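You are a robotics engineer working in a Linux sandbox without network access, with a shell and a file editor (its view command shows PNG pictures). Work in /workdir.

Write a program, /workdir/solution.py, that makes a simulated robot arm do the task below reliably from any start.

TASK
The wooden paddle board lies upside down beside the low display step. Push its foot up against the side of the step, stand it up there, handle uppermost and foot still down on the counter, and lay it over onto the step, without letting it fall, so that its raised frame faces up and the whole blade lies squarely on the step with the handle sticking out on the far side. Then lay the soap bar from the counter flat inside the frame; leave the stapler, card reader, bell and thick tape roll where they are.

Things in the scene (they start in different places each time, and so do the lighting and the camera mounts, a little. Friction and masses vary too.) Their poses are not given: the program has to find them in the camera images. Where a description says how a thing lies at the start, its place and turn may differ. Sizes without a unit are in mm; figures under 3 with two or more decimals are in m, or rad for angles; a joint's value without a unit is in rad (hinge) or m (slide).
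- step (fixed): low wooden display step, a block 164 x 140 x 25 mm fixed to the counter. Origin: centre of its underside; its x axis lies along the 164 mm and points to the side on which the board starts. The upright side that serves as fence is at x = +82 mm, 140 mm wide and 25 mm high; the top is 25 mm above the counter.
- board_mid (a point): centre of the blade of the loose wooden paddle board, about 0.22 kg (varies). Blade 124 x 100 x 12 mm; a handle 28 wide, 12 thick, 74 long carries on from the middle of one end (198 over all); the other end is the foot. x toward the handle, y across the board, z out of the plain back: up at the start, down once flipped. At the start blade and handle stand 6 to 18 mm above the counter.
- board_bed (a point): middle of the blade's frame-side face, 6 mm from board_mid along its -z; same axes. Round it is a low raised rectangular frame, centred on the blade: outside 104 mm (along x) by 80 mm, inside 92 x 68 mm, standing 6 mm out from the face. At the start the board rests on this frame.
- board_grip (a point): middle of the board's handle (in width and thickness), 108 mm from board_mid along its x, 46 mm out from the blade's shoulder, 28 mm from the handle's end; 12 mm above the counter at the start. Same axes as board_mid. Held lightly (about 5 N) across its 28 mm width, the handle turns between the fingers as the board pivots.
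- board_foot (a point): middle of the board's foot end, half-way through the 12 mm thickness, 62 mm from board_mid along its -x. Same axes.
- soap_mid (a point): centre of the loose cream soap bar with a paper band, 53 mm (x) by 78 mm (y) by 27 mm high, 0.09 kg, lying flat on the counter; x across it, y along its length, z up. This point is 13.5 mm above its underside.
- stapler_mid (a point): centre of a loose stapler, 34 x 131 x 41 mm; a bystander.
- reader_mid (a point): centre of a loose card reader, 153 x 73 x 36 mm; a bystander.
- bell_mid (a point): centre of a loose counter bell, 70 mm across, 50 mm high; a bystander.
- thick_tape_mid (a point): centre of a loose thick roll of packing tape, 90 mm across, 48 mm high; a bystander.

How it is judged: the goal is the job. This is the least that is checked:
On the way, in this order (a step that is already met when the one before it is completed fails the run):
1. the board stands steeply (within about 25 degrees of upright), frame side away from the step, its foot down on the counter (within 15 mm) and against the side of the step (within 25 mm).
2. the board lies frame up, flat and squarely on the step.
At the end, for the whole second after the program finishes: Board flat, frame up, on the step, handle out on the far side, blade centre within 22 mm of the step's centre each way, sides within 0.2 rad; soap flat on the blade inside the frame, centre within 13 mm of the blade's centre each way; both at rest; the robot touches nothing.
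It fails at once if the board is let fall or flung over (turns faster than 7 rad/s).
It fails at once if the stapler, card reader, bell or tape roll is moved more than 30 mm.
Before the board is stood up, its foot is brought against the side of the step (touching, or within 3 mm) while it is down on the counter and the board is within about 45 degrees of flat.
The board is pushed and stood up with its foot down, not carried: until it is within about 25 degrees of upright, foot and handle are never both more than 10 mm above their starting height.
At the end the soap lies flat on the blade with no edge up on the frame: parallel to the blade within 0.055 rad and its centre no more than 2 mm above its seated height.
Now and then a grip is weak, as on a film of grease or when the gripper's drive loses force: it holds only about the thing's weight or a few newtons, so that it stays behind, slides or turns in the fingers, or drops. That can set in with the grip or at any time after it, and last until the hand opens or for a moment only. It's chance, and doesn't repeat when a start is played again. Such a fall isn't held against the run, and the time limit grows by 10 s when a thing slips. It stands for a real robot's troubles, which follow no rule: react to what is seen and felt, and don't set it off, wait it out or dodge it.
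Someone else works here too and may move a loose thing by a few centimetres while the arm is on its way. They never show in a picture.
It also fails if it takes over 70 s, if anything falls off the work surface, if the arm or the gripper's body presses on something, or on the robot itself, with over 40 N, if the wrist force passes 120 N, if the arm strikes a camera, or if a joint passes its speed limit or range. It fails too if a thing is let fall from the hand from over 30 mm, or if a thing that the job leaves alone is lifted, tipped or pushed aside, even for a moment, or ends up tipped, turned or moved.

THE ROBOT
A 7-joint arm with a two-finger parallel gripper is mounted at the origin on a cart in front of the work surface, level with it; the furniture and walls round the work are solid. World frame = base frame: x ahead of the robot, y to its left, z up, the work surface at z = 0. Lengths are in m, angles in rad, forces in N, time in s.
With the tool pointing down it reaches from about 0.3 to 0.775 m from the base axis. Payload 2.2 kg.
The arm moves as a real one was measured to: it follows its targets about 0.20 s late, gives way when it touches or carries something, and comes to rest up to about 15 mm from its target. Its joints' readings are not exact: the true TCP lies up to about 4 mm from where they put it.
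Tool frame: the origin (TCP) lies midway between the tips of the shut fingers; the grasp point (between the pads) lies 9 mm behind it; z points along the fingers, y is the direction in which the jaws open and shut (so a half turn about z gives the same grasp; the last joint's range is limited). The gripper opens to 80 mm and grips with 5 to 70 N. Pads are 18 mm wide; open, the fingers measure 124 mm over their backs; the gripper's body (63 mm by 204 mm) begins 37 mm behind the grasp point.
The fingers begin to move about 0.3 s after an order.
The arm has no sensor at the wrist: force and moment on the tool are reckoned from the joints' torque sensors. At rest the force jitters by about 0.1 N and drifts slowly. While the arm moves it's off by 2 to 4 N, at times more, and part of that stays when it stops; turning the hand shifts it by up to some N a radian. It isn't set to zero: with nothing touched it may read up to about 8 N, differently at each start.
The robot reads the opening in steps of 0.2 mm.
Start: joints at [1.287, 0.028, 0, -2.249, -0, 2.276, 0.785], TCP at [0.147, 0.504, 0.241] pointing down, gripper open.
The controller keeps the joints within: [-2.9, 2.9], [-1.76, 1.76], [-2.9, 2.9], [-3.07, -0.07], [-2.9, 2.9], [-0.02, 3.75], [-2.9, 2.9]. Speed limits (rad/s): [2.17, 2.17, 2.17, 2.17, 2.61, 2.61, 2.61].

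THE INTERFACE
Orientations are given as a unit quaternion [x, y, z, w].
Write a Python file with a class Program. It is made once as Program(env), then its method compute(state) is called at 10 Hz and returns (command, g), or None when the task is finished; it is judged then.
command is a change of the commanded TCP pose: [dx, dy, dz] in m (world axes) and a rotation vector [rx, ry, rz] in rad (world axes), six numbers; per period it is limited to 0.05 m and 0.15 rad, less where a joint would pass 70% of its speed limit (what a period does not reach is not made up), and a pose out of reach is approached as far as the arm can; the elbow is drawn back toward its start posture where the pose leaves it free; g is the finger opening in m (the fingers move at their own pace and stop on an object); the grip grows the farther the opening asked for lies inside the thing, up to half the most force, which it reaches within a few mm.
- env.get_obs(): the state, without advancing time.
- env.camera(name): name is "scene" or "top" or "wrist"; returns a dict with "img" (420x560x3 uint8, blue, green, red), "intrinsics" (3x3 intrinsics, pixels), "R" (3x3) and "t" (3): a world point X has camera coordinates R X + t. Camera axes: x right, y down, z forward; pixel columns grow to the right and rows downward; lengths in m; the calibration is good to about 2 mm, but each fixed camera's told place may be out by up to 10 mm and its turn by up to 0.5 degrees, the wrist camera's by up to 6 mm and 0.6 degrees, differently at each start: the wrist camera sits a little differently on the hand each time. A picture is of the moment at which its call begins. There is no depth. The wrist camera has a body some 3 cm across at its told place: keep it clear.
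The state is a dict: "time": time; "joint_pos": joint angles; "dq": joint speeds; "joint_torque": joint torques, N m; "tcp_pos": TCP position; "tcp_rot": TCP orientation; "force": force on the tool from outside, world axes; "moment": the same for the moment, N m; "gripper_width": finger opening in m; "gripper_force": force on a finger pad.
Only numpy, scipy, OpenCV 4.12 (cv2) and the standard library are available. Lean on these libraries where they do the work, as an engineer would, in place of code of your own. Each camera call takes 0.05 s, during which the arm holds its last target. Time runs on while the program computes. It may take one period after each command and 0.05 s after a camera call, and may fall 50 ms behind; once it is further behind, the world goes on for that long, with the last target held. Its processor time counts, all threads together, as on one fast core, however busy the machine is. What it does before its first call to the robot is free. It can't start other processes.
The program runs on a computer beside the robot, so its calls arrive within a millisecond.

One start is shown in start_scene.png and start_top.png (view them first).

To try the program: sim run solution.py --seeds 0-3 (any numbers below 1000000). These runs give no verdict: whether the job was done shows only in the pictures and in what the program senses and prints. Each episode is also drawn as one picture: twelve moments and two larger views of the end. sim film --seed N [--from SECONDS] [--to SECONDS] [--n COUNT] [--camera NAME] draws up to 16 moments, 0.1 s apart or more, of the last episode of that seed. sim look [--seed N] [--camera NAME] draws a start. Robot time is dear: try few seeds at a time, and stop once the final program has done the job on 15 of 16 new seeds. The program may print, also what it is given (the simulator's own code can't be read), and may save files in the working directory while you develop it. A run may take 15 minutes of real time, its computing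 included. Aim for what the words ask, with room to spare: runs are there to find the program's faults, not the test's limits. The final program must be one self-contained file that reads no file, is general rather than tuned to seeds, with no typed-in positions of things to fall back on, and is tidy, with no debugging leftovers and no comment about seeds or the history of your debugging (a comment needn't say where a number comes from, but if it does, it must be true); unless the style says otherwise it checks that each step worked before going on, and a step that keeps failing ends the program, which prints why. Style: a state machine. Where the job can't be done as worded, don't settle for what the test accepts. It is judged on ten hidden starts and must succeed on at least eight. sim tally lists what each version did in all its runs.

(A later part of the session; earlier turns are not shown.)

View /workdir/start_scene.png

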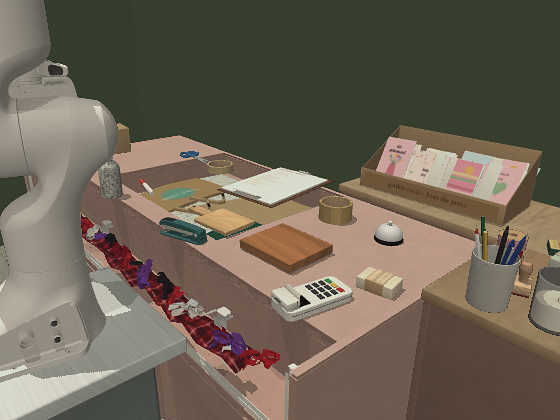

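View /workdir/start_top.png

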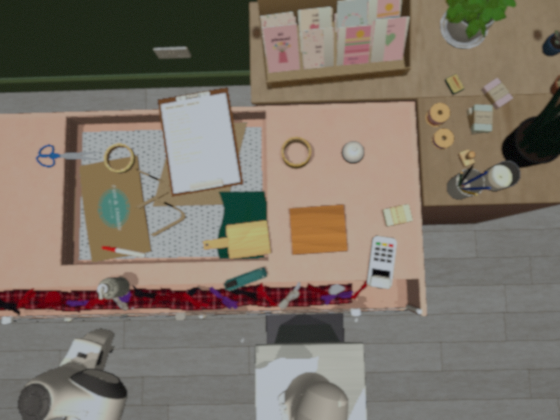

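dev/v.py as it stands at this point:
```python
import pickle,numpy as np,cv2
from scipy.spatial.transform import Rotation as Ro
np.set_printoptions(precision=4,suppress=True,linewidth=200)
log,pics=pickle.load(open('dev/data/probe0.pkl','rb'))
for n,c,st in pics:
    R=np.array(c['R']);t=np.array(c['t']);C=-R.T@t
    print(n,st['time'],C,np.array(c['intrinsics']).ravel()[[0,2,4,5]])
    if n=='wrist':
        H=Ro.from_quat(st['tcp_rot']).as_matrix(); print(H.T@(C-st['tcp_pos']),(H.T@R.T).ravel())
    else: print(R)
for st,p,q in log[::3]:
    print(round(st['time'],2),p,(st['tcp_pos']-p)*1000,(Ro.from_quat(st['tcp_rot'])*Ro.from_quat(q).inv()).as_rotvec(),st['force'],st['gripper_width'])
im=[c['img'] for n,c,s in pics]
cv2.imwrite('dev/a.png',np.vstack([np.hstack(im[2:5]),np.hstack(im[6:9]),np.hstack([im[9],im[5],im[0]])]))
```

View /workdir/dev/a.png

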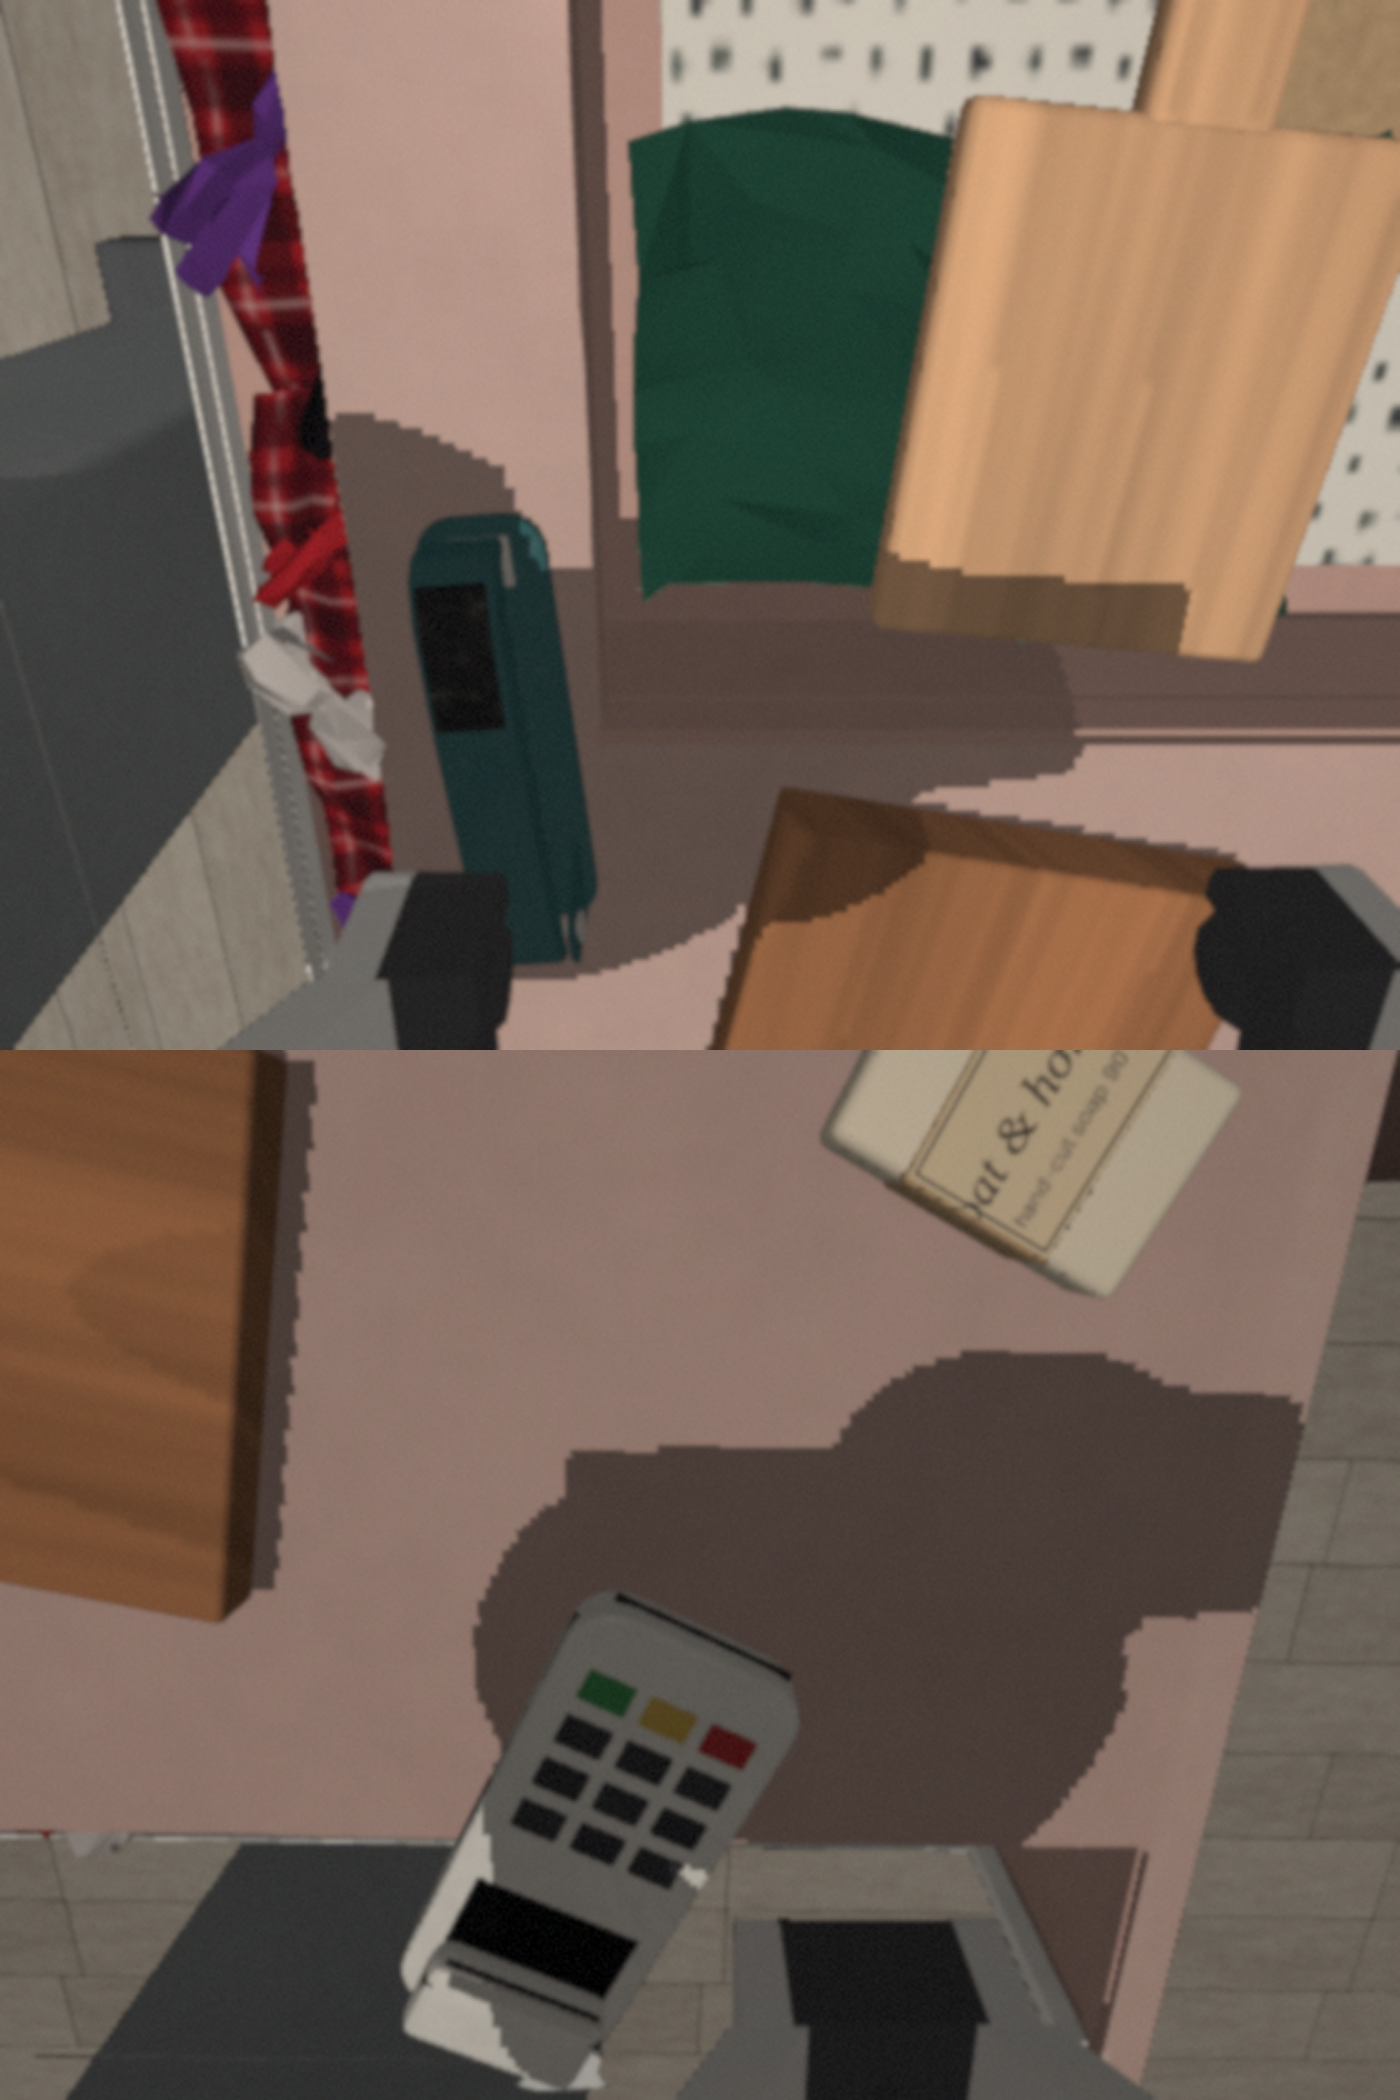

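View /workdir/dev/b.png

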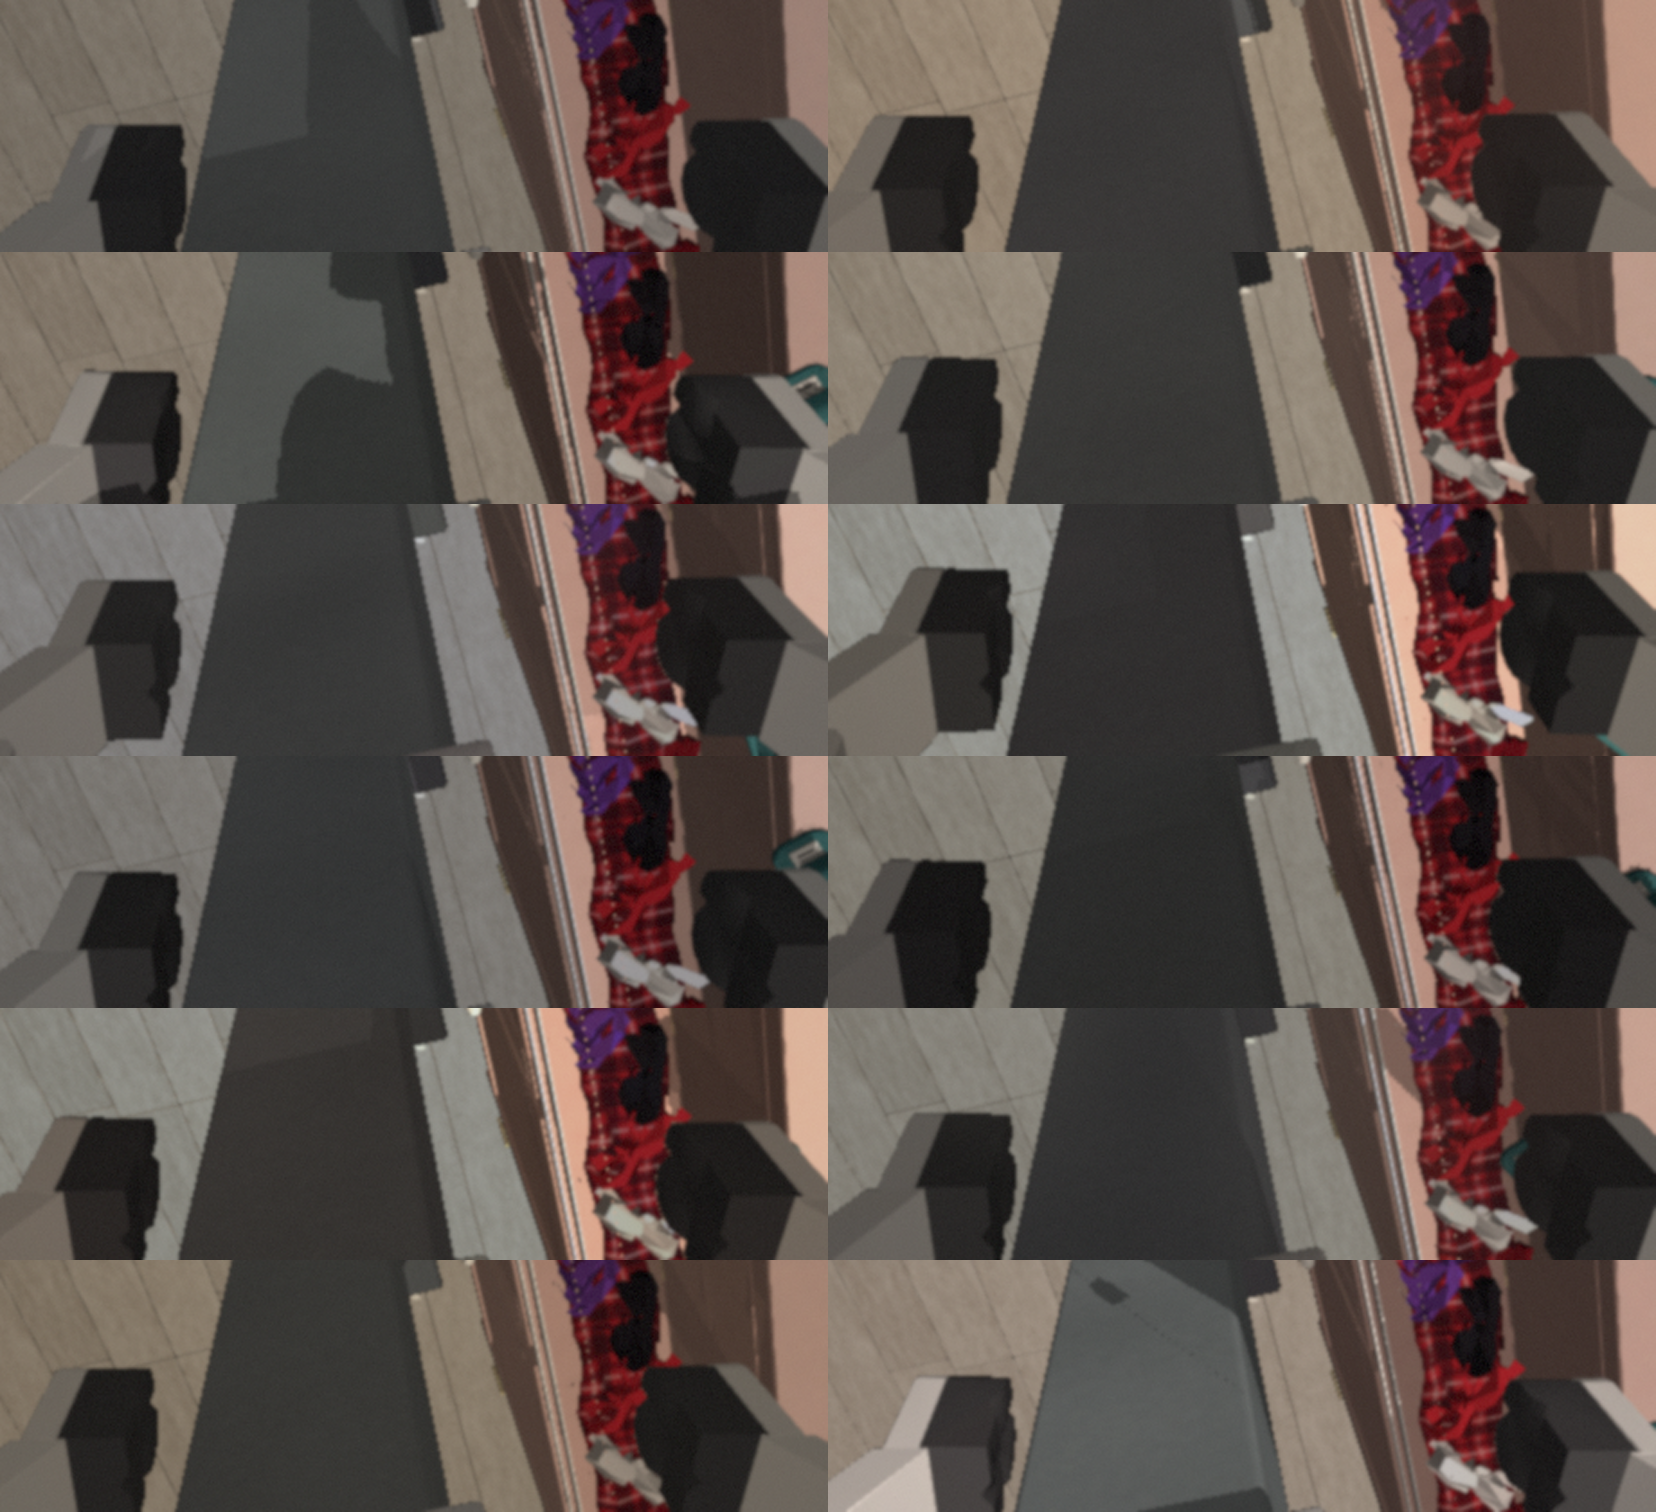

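```bash
cd /workdir && for s in $(seq 40 99); do f=$(sim look --seed $s --camera top | sed 's/picture: //'); mv $f dev/top/$s.png; done
cat > dev/vis.py <<'E'
import cv2
import numpy as np
from scipy.ndimage import map_coordinates
from scipy.optimize import least_squares
from scipy.spatial.transform import Rotation

def rot_z(a):
    c, s = np.cos(a), np.sin(a)
    return np.array([[c, -s, 0], [s, c, 0], [0, 0, 1.0]])

def rect(lx, ly):
    return np.array([[lx, ly], [-lx, ly], [-lx, -ly], [lx, -ly]]) / 2

STEP=rect(.164,.140)
SOAP=rect(.078,.053)
BOARD=np.array([[-62,-50],[62,-50],[62,-14],[136,-14],[136,14],[62,14],[62,50],[-62,50]])/1000

class View:
    def __init__(self, shot):
        self.K=np.array(shot['intrinsics']);self.R=np.array(shot['R']);self.t=np.array(shot['t'])
        b,g,r=cv2.split(np.log(cv2.GaussianBlur(shot['img'].astype(np.float32),(0,0),0.7)+6))
        self.feat=cv2.merge([g-b,r-g,0.12*(r+g+b)])
        self.valid=np.ones(b.shape,np.uint8)
    def plan(self, centre, z, half, res):
        n=int(half/res); o=np.array(centre[:2])-n*res
        H=self.K@np.c_[self.R[:,0]*res,self.R[:,1]*res,self.R@np.r_[o,z]+self.t]
        warp=lambda a,f:cv2.warpPerspective(a,H,(2*n+1,2*n+1),flags=f|cv2.WARP_INVERSE_MAP)
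        return warp(self.feat,cv2.INTER_LINEAR),cv2.erode(warp(self.valid,cv2.INTER_NEAREST),np.ones((5,5))),o

def search(view, outline, z, centre, radius, yaws, res, tint, allowed=None):
    reach=np.linalg.norm(outline,axis=1).max()+0.012
    feat,valid,o=view.plan(centre,z,radius+reach,res)
    valid=valid.astype(np.float32)
    gx=cv2.Sobel(feat,-1,1,0,scale=.25);gy=cv2.Sobel(feat,-1,0,1,scale=.25)
    jxx,jxy,jyy=[np.einsum('ijk,ijk->ij',a,b) for a,b in((gx,gx),(gx,gy),(gy,gy))]
    colour=feat@np.float32(tint)
    k=int(reach/res)+1
    best=(-9,)
    X,Y=np.meshgrid(*[o[i]+res*np.arange(len(valid)) for i in (0,1)])
    ok=np.hypot(X-centre[0],Y-centre[1])<=radius
    if allowed: ok&=allowed(X,Y)
    for yaw in yaws:
        c,s=np.cos(yaw),np.sin(yaw)
        e=[np.sqrt(np.maximum(a*a*jxx+2*a*b*jxy+b*b*jyy,0)) for a,b in((c,s),(-s,c))]
        d=((e[0]-e[1])/(e[0]+e[1]+0.06)*valid).astype(np.float32)
        pts=np.round((outline@rot_z(yaw)[:2,:2].T/res+k)*16).astype(np.int32)
        ker=np.zeros((2*k+1,2*k+1),np.float32)
        for i in range(len(pts)):
            across=outline[i][0]==outline[i-1][0]
            line=cv2.line(np.zeros(ker.shape,np.uint8),pts[i-1],pts[i],255,1,cv2.LINE_AA,4)
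            ker+=line*(1. if across else -1.)
        score=cv2.filter2D(d,-1,ker/np.abs(ker).sum())
        inside=cv2.fillPoly(np.zeros(ker.shape,np.uint8),[pts],1,shift=4)
        ring=cv2.dilate(inside,np.ones((3,3)),iterations=int(.01/res))-inside
        cs=cv2.filter2D(colour,-1,(inside/inside.sum()-ring/ring.sum()).astype(np.float32))
        score+=np.minimum(cs,0.3)
        score[~ok]=-9
        j,i=np.unravel_index(score.argmax(),score.shape)
        if score[j,i]>best[0]: best=(score[j,i],np.array([X[j,i],Y[j,i],yaw]),cs[j,i])
    return best
E
cat > dev/ttop.py <<'E'
import sys,pickle,time; sys.path.insert(0,'dev')
from vis import *
np.set_printoptions(precision=3,suppress=True,linewidth=200)
cv2.setNumThreads(1)
c=pickle.load(open('dev/data/probe0.pkl','rb'))[1][0][1]
ims=[]
for s in range(100):
    c['img']=cv2.imread(f'dev/top/{s}.png'); v=View(c); t=time.time()
    reach=lambda X,Y:(np.hypot(X,Y)>.3)&(np.hypot(X,Y)<.775)
    st=search(v,STEP,.025,[.5,0],.4,np.arange(0,np.pi,.09),.004,[1,0,0],reach)
    y=st[1][2]
    bo=search(v,BOARD,.018,st[1],.28,np.r_[y+np.arange(-.56,.6,.07),y+np.pi+np.arange(-.56,.6,.07)],.003,[1,0,0],lambda X,Y:np.hypot(X-st[1][0],Y-st[1][1])>.12)
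    so=search(v,SOAP,.027,st[1],.45,np.arange(0,np.pi,.13),.003,[1,-1,0],reach)
    print(s,*[f'{r[0]:.2f} {r[2]:.2f} {r[1]}' for r in(st,bo,so)],round(time.time()-t,2))
    im=c['img'].copy()
    for o,z,r in((STEP,.025,st),(BOARD,.018,bo),(SOAP,.027,so)):
        P=np.c_[o,np.full(len(o),z)]@rot_z(r[1][2]).T+[*r[1][:2],0]; p=(P@v.R.T+v.t)@v.K.T
        cv2.polylines(im,[np.int32(p[:,:2]/p[:,2:]*16)],True,(255,0,0),1,cv2.LINE_AA,4)
    ims.append(im[150:290,180:440])
ims+= [ims[0]*0]*5
cv2.imwrite('dev/a.png',np.vstack([np.hstack(ims[i*7:i*7+7]) for i in range(15)]))
E
python3 dev/ttop.py
```

View /workdir/dev/a.png

```text
0 1.03 0.40 [0.504 0.012 1.35 ] 0.73 0.13 [0.531 0.213 1.49 ] 0.82 0.80 [0.447 0.222 1.56 ] 4.02
1 1.06 0.42 [0.568 0.056 1.71 ] 0.85 0.21 [0.526 0.248 1.71 ] 0.80 0.75 [0.607 0.233 1.69 ] 4.31
2 1.03 0.45 [0.52  0.028 1.44 ] 0.72 0.14 [0.538 0.22  1.23 ] 0.73 0.86 [0.457 0.229 1.43 ] 3.96
3 1.04 0.41 [ 0.56  -0.028  1.62 ] 0.75 0.16 [0.554 0.149 1.48 ] 0.69 0.69 [0.467 0.164 0.   ] 3.89
4 1.05 0.41 [0.492 0.032 1.62 ] 0.77 0.21 [0.462 0.215 1.69 ] 0.72 0.73 [0.552 0.242 0.13 ] 3.85
5 1.01 0.47 [0.532 0.024 1.53 ] 0.81 0.22 [0.55  0.195 1.32 ] 0.70 0.78 [0.463 0.246 2.99 ] 3.9
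6 1.00 0.34 [0.552 0.044 1.71 ] 0.78 0.20 [0.528 0.23  1.64 ] 0.57 0.17 [0.606 0.224 1.69 ] 3.95
7 1.03 0.45 [0.568 0.052 1.44 ] 0.84 0.21 [0.568 0.238 1.58 ] 0.81 0.84 [0.475 0.199 0.   ] 3.97
8 1.05 0.45 [0.488 0.032 1.71 ] 0.85 0.25 [0.464 0.233 1.64 ] 0.74 0.67 [0.56  0.236 0.   ] 3.97
9 1.00 0.48 [ 0.58  -0.032  1.71 ] 0.85 0.22 [0.547 0.163 1.85 ] 0.80 0.81 [0.457 0.175 1.69 ] 4.0
10 0.99 0.34 [0.556 0.032 1.44 ] 0.71 0.18 [0.592 0.218 1.58 ] 0.59 0.27 [0.463 0.191 0.   ] 3.95
11 1.04 0.45 [ 0.5   -0.008  1.35 ] 0.74 0.15 [0.518 0.175 1.21 ] 0.71 0.70 [0.431 0.175 1.43 ] 3.98
12 0.98 0.42 [0.472 0.036 1.44 ] 0.85 0.19 [0.511 0.216 1.23 ] 0.70 0.85 [0.583 0.174 1.3  ] 4.06
13 1.00 0.34 [0.552 0.044 1.53 ] 0.76 0.17 [0.549 0.218 1.32 ] 0.69 0.32 [0.465 0.227 1.43 ] 4.25
14 1.04 0.43 [0.58  0.004 1.71 ] 0.76 0.19 [0.541 0.199 1.78 ] 0.69 0.70 [0.439 0.241 0.   ] 3.97
15 1.01 0.34 [0.476 0.012 1.44 ] 0.81 0.20 [0.506 0.198 1.37 ] 0.57 0.18 [0.59  0.216 1.56 ] 4.13
16 1.02 0.40 [0.476 0.076 1.53 ] 0.92 0.28 [0.509 0.265 1.67 ] 0.71 0.63 [0.59  0.208 1.56 ] 4.07
17 0.98 0.33 [0.492 0.064 1.53 ] 0.84 0.21 [0.501 0.262 1.39 ] 0.75 0.29 [0.471 0.175 2.99 ] 3.87
18 1.01 0.38 [0.508 0.088 1.44 ] 0.66 0.18 [0.535 0.286 1.44 ] 0.76 0.67 [0.448 0.223 1.69 ] 3.93
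19 1.00 0.35 [0.512 0.116 1.44 ] 0.69 0.16 [0.53  0.293 1.44 ] 0.61 0.40 [0.323 0.2   1.56 ] 3.99
20 1.03 0.35 [0.528 0.068 1.62 ] 0.78 0.18 [0.537 0.254 1.76 ] 0.79 0.65 [0.453 0.248 1.69 ] 3.92
21 1.00 0.33 [0.484 0.076 1.35 ] 0.77 0.17 [0.502 0.268 1.21 ] 0.61 0.16 [ 0.589 -0.218  2.08 ] 3.94
22 1.02 0.40 [0.524 0.052 1.62 ] 0.89 0.23 [0.494 0.235 1.76 ] 0.76 0.73 [0.578 0.214 1.69 ] 3.95
23 0.99 0.44 [0.512 0.028 1.35 ] 0.90 0.23 [0.533 0.223 1.28 ] 0.71 0.79 [0.599 0.19  1.56 ] 3.94
24 1.00 0.38 [ 0.568 -0.004  1.53 ] 0.78 0.20 [0.568 0.188 1.39 ] 0.76 0.81 [0.478 0.233 3.12 ] 3.91
25 0.98 0.33 [ 0.54  -0.048  1.53 ] 0.73 0.14 [0.564 0.123 1.6  ] 0.71 0.25 [0.603 0.231 1.69 ] 3.85
26 0.97 0.36 [0.54  0.068 1.62 ] 0.78 0.21 [0.519 0.263 1.55 ] 0.76 0.34 [0.438 0.239 1.56 ] 3.92
27 0.99 0.37 [0.496 0.08  1.44 ] 0.87 0.24 [0.502 0.284 1.37 ] 0.90 0.93 [0.481 0.194 2.99 ] 3.91
28 1.03 0.43 [0.528 0.044 1.44 ] 0.79 0.20 [0.564 0.215 1.58 ] 0.81 0.73 [0.465 0.194 0.   ] 3.92
29 1.00 0.37 [0.488 0.092 1.44 ] 0.74 0.15 [0.524 0.26  1.44 ] 0.82 0.81 [0.437 0.23  1.56 ] 3.92
30 1.00 0.38 [0.496 0.004 1.62 ] 0.80 0.24 [0.475 0.205 1.41 ] 0.69 0.30 [0.562 0.154 2.99 ] 3.93
31 1.02 0.41 [0.536 0.    1.53 ] 0.77 0.21 [0.56  0.198 1.39 ] 0.73 0.82 [0.467 0.183 3.12 ] 3.98
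32 1.03 0.42 [0.548 0.072 1.53 ] 0.78 0.18 [0.545 0.267 1.6  ] 0.82 0.78 [0.569 0.18  0.   ] 3.94
33 1.00 0.39 [0.504 0.056 1.44 ] 0.76 0.18 [0.525 0.242 1.51 ] 0.72 0.64 [0.435 0.215 1.56 ] 3.89
34 0.98 0.33 [0.484 0.052 1.62 ] 0.81 0.22 [0.457 0.241 1.83 ] 0.57 0.16 [ 0.529 -0.218  2.34 ] 3.88
35 0.99 0.33 [ 0.492 -0.012  1.71 ] 0.76 0.18 [0.483 0.168 1.92 ] 0.57 0.16 [ 0.609 -0.222  1.3  ] 3.95
36 1.03 0.38 [0.436 0.06  1.53 ] 0.85 0.26 [0.442 0.255 1.67 ] 0.72 0.24 [0.445 0.168 0.   ] 3.96
37 1.03 0.48 [0.468 0.016 1.62 ] 0.86 0.25 [0.459 0.199 1.48 ] 0.68 0.52 [0.543 0.208 1.43 ] 3.93
38 1.05 0.37 [0.46  0.012 1.62 ] 0.85 0.23 [0.469 0.222 1.62 ] 0.62 0.24 [0.562 0.222 0.   ] 3.87
39 1.03 0.40 [0.508 0.076 1.53 ] 0.87 0.26 [0.505 0.265 1.39 ] 0.73 0.69 [0.475 0.181 2.99 ] 3.85
40 1.03 0.33 [0.508 0.004 1.35 ] 0.75 0.15 [0.532 0.202 1.28 ] 0.72 0.36 [0.445 0.172 1.56 ] 3.88
41 0.96 0.26 [0.512 0.084 1.71 ] 0.85 0.23 [0.491 0.285 1.71 ] 0.68 0.43 [0.422 0.237 1.69 ] 3.85
42 1.02 0.33 [0.504 0.032 1.62 ] 0.80 0.23 [0.48  0.209 1.76 ] 0.57 0.16 [ 0.438 -0.256  2.34 ] 3.85
43 1.04 0.47 [0.536 0.004 1.71 ] 0.81 0.23 [0.518 0.196 1.64 ] 0.85 0.82 [0.596 0.217 1.69 ] 3.82
44 1.01 0.40 [0.468 0.064 1.8  ] 0.82 0.22 [0.42  0.232 1.73 ] 0.73 0.67 [0.57  0.151 0.   ] 3.83
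45 1.03 0.39 [0.536 0.044 1.71 ] 0.85 0.22 [0.503 0.233 1.78 ] 0.77 0.83 [0.431 0.191 1.69 ] 3.79
46 1.05 0.42 [0.564 0.016 1.62 ] 0.87 0.25 [0.567 0.223 1.76 ] 0.73 0.72 [0.474 0.16  0.   ] 3.8
47 1.06 0.37 [0.488 0.06  1.44 ] 0.87 0.23 [0.521 0.264 1.58 ] 0.75 0.72 [0.467 0.174 3.12 ] 3.81
48 0.99 0.38 [0.476 0.08  1.71 ] 0.85 0.25 [0.443 0.272 1.71 ] 0.79 0.81 [0.446 0.185 0.13 ] 3.83
49 1.01 0.40 [ 0.456 -0.004  1.62 ] 0.75 0.20 [0.471 0.194 1.76 ] 0.64 0.30 [0.573 0.149 0.   ] 3.85
50 1.01 0.41 [0.56 0.08 1.71] 0.84 0.20 [0.524 0.254 1.78 ] 0.78 0.72 [0.446 0.233 1.69 ] 3.83
51 1.05 0.41 [0.504 0.072 1.44 ] 0.88 0.27 [0.543 0.27  1.51 ] 0.85 0.87 [0.462 0.261 1.56 ] 3.83
52 1.01 0.44 [0.524 0.032 1.35 ] 0.72 0.13 [0.545 0.224 1.21 ] 0.72 0.70 [0.449 0.194 1.56 ] 3.87
53 1.05 0.40 [0.556 0.064 1.71 ] 0.83 0.19 [0.52  0.232 1.78 ] 0.69 0.67 [0.595 0.196 1.56 ] 3.98
54 0.98 0.31 [ 0.456 -0.008  1.62 ] 0.79 0.23 [0.456 0.166 1.48 ] 0.58 0.16 [ 0.636 -0.242  2.08 ] 4.04
55 1.01 0.38 [0.516 0.116 1.44 ] 0.80 0.22 [0.522 0.305 1.65 ] 0.84 0.87 [0.447 0.248 1.69 ] 3.88
56 1.01 0.45 [ 0.564 -0.012  1.71 ] 0.73 0.15 [0.555 0.183 1.64 ] 0.80 0.78 [0.459 0.183 0.   ] 3.9
57 1.04 0.46 [ 0.516 -0.02   1.53 ] 0.82 0.20 [0.543 0.166 1.6  ] 0.82 0.84 [0.447 0.157 0.   ] 3.86
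58 1.00 0.33 [0.468 0.088 1.44 ] 0.82 0.22 [0.504 0.286 1.3  ] 0.71 0.27 [0.468 0.199 2.99 ] 3.87
59 1.03 0.34 [0.488 0.132 1.53 ] 0.86 0.27 [0.506 0.309 1.74 ] 0.82 0.82 [0.434 0.252 1.69 ] 3.92
60 1.02 0.40 [ 0.48  -0.048  1.71 ] 0.81 0.24 [0.441 0.156 1.99 ] 0.62 0.37 [0.33  0.141 1.56 ] 3.85
61 1.00 0.41 [0.492 0.012 1.71 ] 0.90 0.25 [0.453 0.201 1.85 ] 0.65 0.63 [0.582 0.15  0.   ] 4.0
62 1.01 0.43 [0.468 0.016 1.53 ] 0.82 0.21 [0.465 0.214 1.6  ] 0.76 0.75 [0.561 0.232 0.   ] 3.95
63 0.98 0.31 [0.528 0.08  1.53 ] 0.68 0.16 [0.543 0.257 1.46 ] 0.59 0.25 [0.342 0.188 1.56 ] 4.0
64 1.02 0.40 [0.516 0.08  1.53 ] 0.75 0.19 [0.549 0.278 1.53 ] 0.89 0.79 [0.555 0.188 3.12 ] 4.03
65 1.00 0.41 [0.456 0.076 1.44 ] 0.79 0.21 [0.471 0.28  1.3  ] 0.84 0.76 [0.459 0.187 2.99 ] 4.12
66 1.02 0.44 [0.548 0.012 1.62 ] 0.83 0.21 [0.524 0.198 1.62 ] 0.82 0.83 [0.446 0.177 1.56 ] 4.06
67 1.00 0.46 [ 0.46  -0.032  1.44 ] 0.78 0.20 [0.481 0.16  1.44 ] 0.75 0.88 [0.571 0.142 0.   ] 3.92
68 0.99 0.30 [0.536 0.104 1.62 ] 0.64 0.14 [0.524 0.308 1.62 ] 0.72 0.25 [0.557 0.215 0.   ] 3.92
69 0.96 0.35 [0.516 0.052 1.71 ] 0.78 0.17 [0.483 0.235 1.64 ] 0.56 0.14 [ 0.486 -0.188  2.21 ] 3.9
70 0.99 0.34 [0.52  0.024 1.71 ] 0.78 0.19 [0.49  0.225 1.57 ] 0.72 0.29 [0.58  0.183 3.12 ] 4.03
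71 0.93 0.27 [0.476 0.032 1.62 ] 0.76 0.20 [0.461 0.209 1.76 ] 0.57 0.35 [0.341 0.206 1.56 ] 4.0
72 1.03 0.31 [0.528 0.092 1.71 ] 0.83 0.20 [0.522 0.263 1.92 ] 0.64 0.30 [0.45  0.206 1.69 ] 3.91
73 0.98 0.41 [0.564 0.08  1.8  ] 0.78 0.18 [0.549 0.257 1.59 ] 0.79 0.74 [0.456 0.197 0.   ] 3.92
74 1.03 0.36 [0.556 0.092 1.62 ] 0.69 0.18 [0.541 0.281 1.76 ] 0.74 0.73 [0.574 0.197 0.13 ] 3.85
75 0.98 0.43 [0.448 0.012 1.71 ] 0.82 0.21 [0.406 0.186 1.85 ] 0.72 0.35 [0.298 0.192 1.56 ] 3.84
76 1.02 0.38 [0.56  0.128 1.62 ] 0.68 0.16 [0.554 0.299 1.83 ] 0.73 0.63 [0.464 0.17  1.56 ] 3.85
77 1.03 0.37 [0.548 0.068 1.53 ] 0.70 0.13 [0.563 0.242 1.32 ] 0.71 0.67 [0.47  0.233 1.56 ] 3.87
78 1.03 0.35 [0.476 0.08  1.71 ] 0.78 0.18 [0.449 0.26  1.64 ] 0.67 0.63 [0.572 0.176 1.56 ] 3.85
79 0.93 0.27 [0.568 0.032 1.62 ] 0.78 0.20 [0.544 0.242 1.69 ] 0.59 0.30 [0.325 0.254 1.69 ] 3.84
80 1.05 0.43 [ 0.536 -0.004  1.62 ] 0.76 0.19 [0.539 0.197 1.76 ] 0.80 0.84 [0.44  0.194 0.   ] 3.88
81 1.01 0.37 [ 0.584 -0.016  1.62 ] 0.67 0.16 [0.572 0.173 1.48 ] 0.70 0.28 [0.476 0.167 3.12 ] 3.99
82 1.01 0.41 [0.528 0.084 1.71 ] 0.83 0.23 [0.48  0.258 1.71 ] 0.74 0.67 [0.576 0.234 0.   ] 3.95
83 1.00 0.33 [ 0.572 -0.072  1.53 ] 0.77 0.20 [0.596 0.117 1.46 ] 0.56 0.15 [ 0.569 -0.258  1.95 ] 3.93
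84 1.02 0.34 [0.508 0.12  1.71 ] 0.84 0.23 [0.475 0.297 1.64 ] 0.63 0.18 [ 0.493 -0.246  1.69 ] 3.98
85 1.01 0.36 [0.472 0.028 1.53 ] 0.80 0.22 [0.463 0.235 1.6  ] 0.54 0.14 [ 0.514 -0.242  1.69 ] 4.01
86 0.98 0.30 [ 0.484 -0.024  1.53 ] 0.74 0.18 [0.487 0.165 1.32 ] 0.55 0.13 [ 0.595 -0.252  1.56 ] 4.05
87 1.02 0.42 [0.476 0.04  1.53 ] 0.80 0.20 [0.488 0.226 1.53 ] 0.75 0.72 [0.581 0.247 0.   ] 3.95
88 1.05 0.44 [0.512 0.032 1.62 ] 0.85 0.18 [0.515 0.23  1.55 ] 0.82 0.77 [0.437 0.236 1.56 ] 3.92
89 1.03 0.44 [0.492 0.02  1.35 ] 0.85 0.22 [0.513 0.212 1.42 ] 0.76 0.80 [0.438 0.242 1.56 ] 3.85
90 0.93 0.26 [0.476 0.08  1.53 ] 0.74 0.17 [0.503 0.278 1.67 ] 0.67 0.27 [0.47  0.191 3.12 ] 3.93
91 1.02 0.39 [0.516 0.128 1.44 ] 0.91 0.28 [0.522 0.335 1.65 ] 0.72 0.64 [0.516 0.239 0.   ] 3.88
92 1.00 0.34 [0.568 0.084 1.62 ] 0.70 0.17 [0.541 0.279 1.41 ] 0.67 0.31 [0.457 0.228 1.56 ] 3.86
93 0.99 0.32 [0.476 0.04  1.53 ] 0.87 0.24 [0.491 0.235 1.53 ] 0.61 0.18 [0.569 0.205 1.56 ] 3.87
94 1.00 0.44 [0.524 0.02  1.35 ] 0.83 0.20 [0.572 0.194 1.56 ] 0.78 0.82 [0.476 0.161 3.12 ] 3.92
95 1.06 0.44 [0.52  0.064 1.53 ] 0.73 0.15 [0.532 0.253 1.6  ] 0.73 0.50 [0.454 0.244 1.69 ] 4.29
96 1.00 0.35 [0.56  0.044 1.53 ] 0.79 0.17 [0.563 0.233 1.74 ] 0.71 0.36 [0.476 0.182 3.12 ] 3.91
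97 0.97 0.31 [0.548 0.108 1.71 ] 0.79 0.17 [0.503 0.279 1.57 ] 0.74 0.25 [0.578 0.24  1.56 ] 3.92
98 1.00 0.33 [0.496 0.    1.53 ] 0.76 0.19 [0.508 0.174 1.32 ] 0.66 0.24 [0.43  0.174 1.56 ] 3.92
99 0.98 0.45 [0.496 0.068 1.71 ] 0.84 0.23 [0.46 0.26 1.78] 0.72 0.32 [0.46  0.167 0.13 ] 3.91
```

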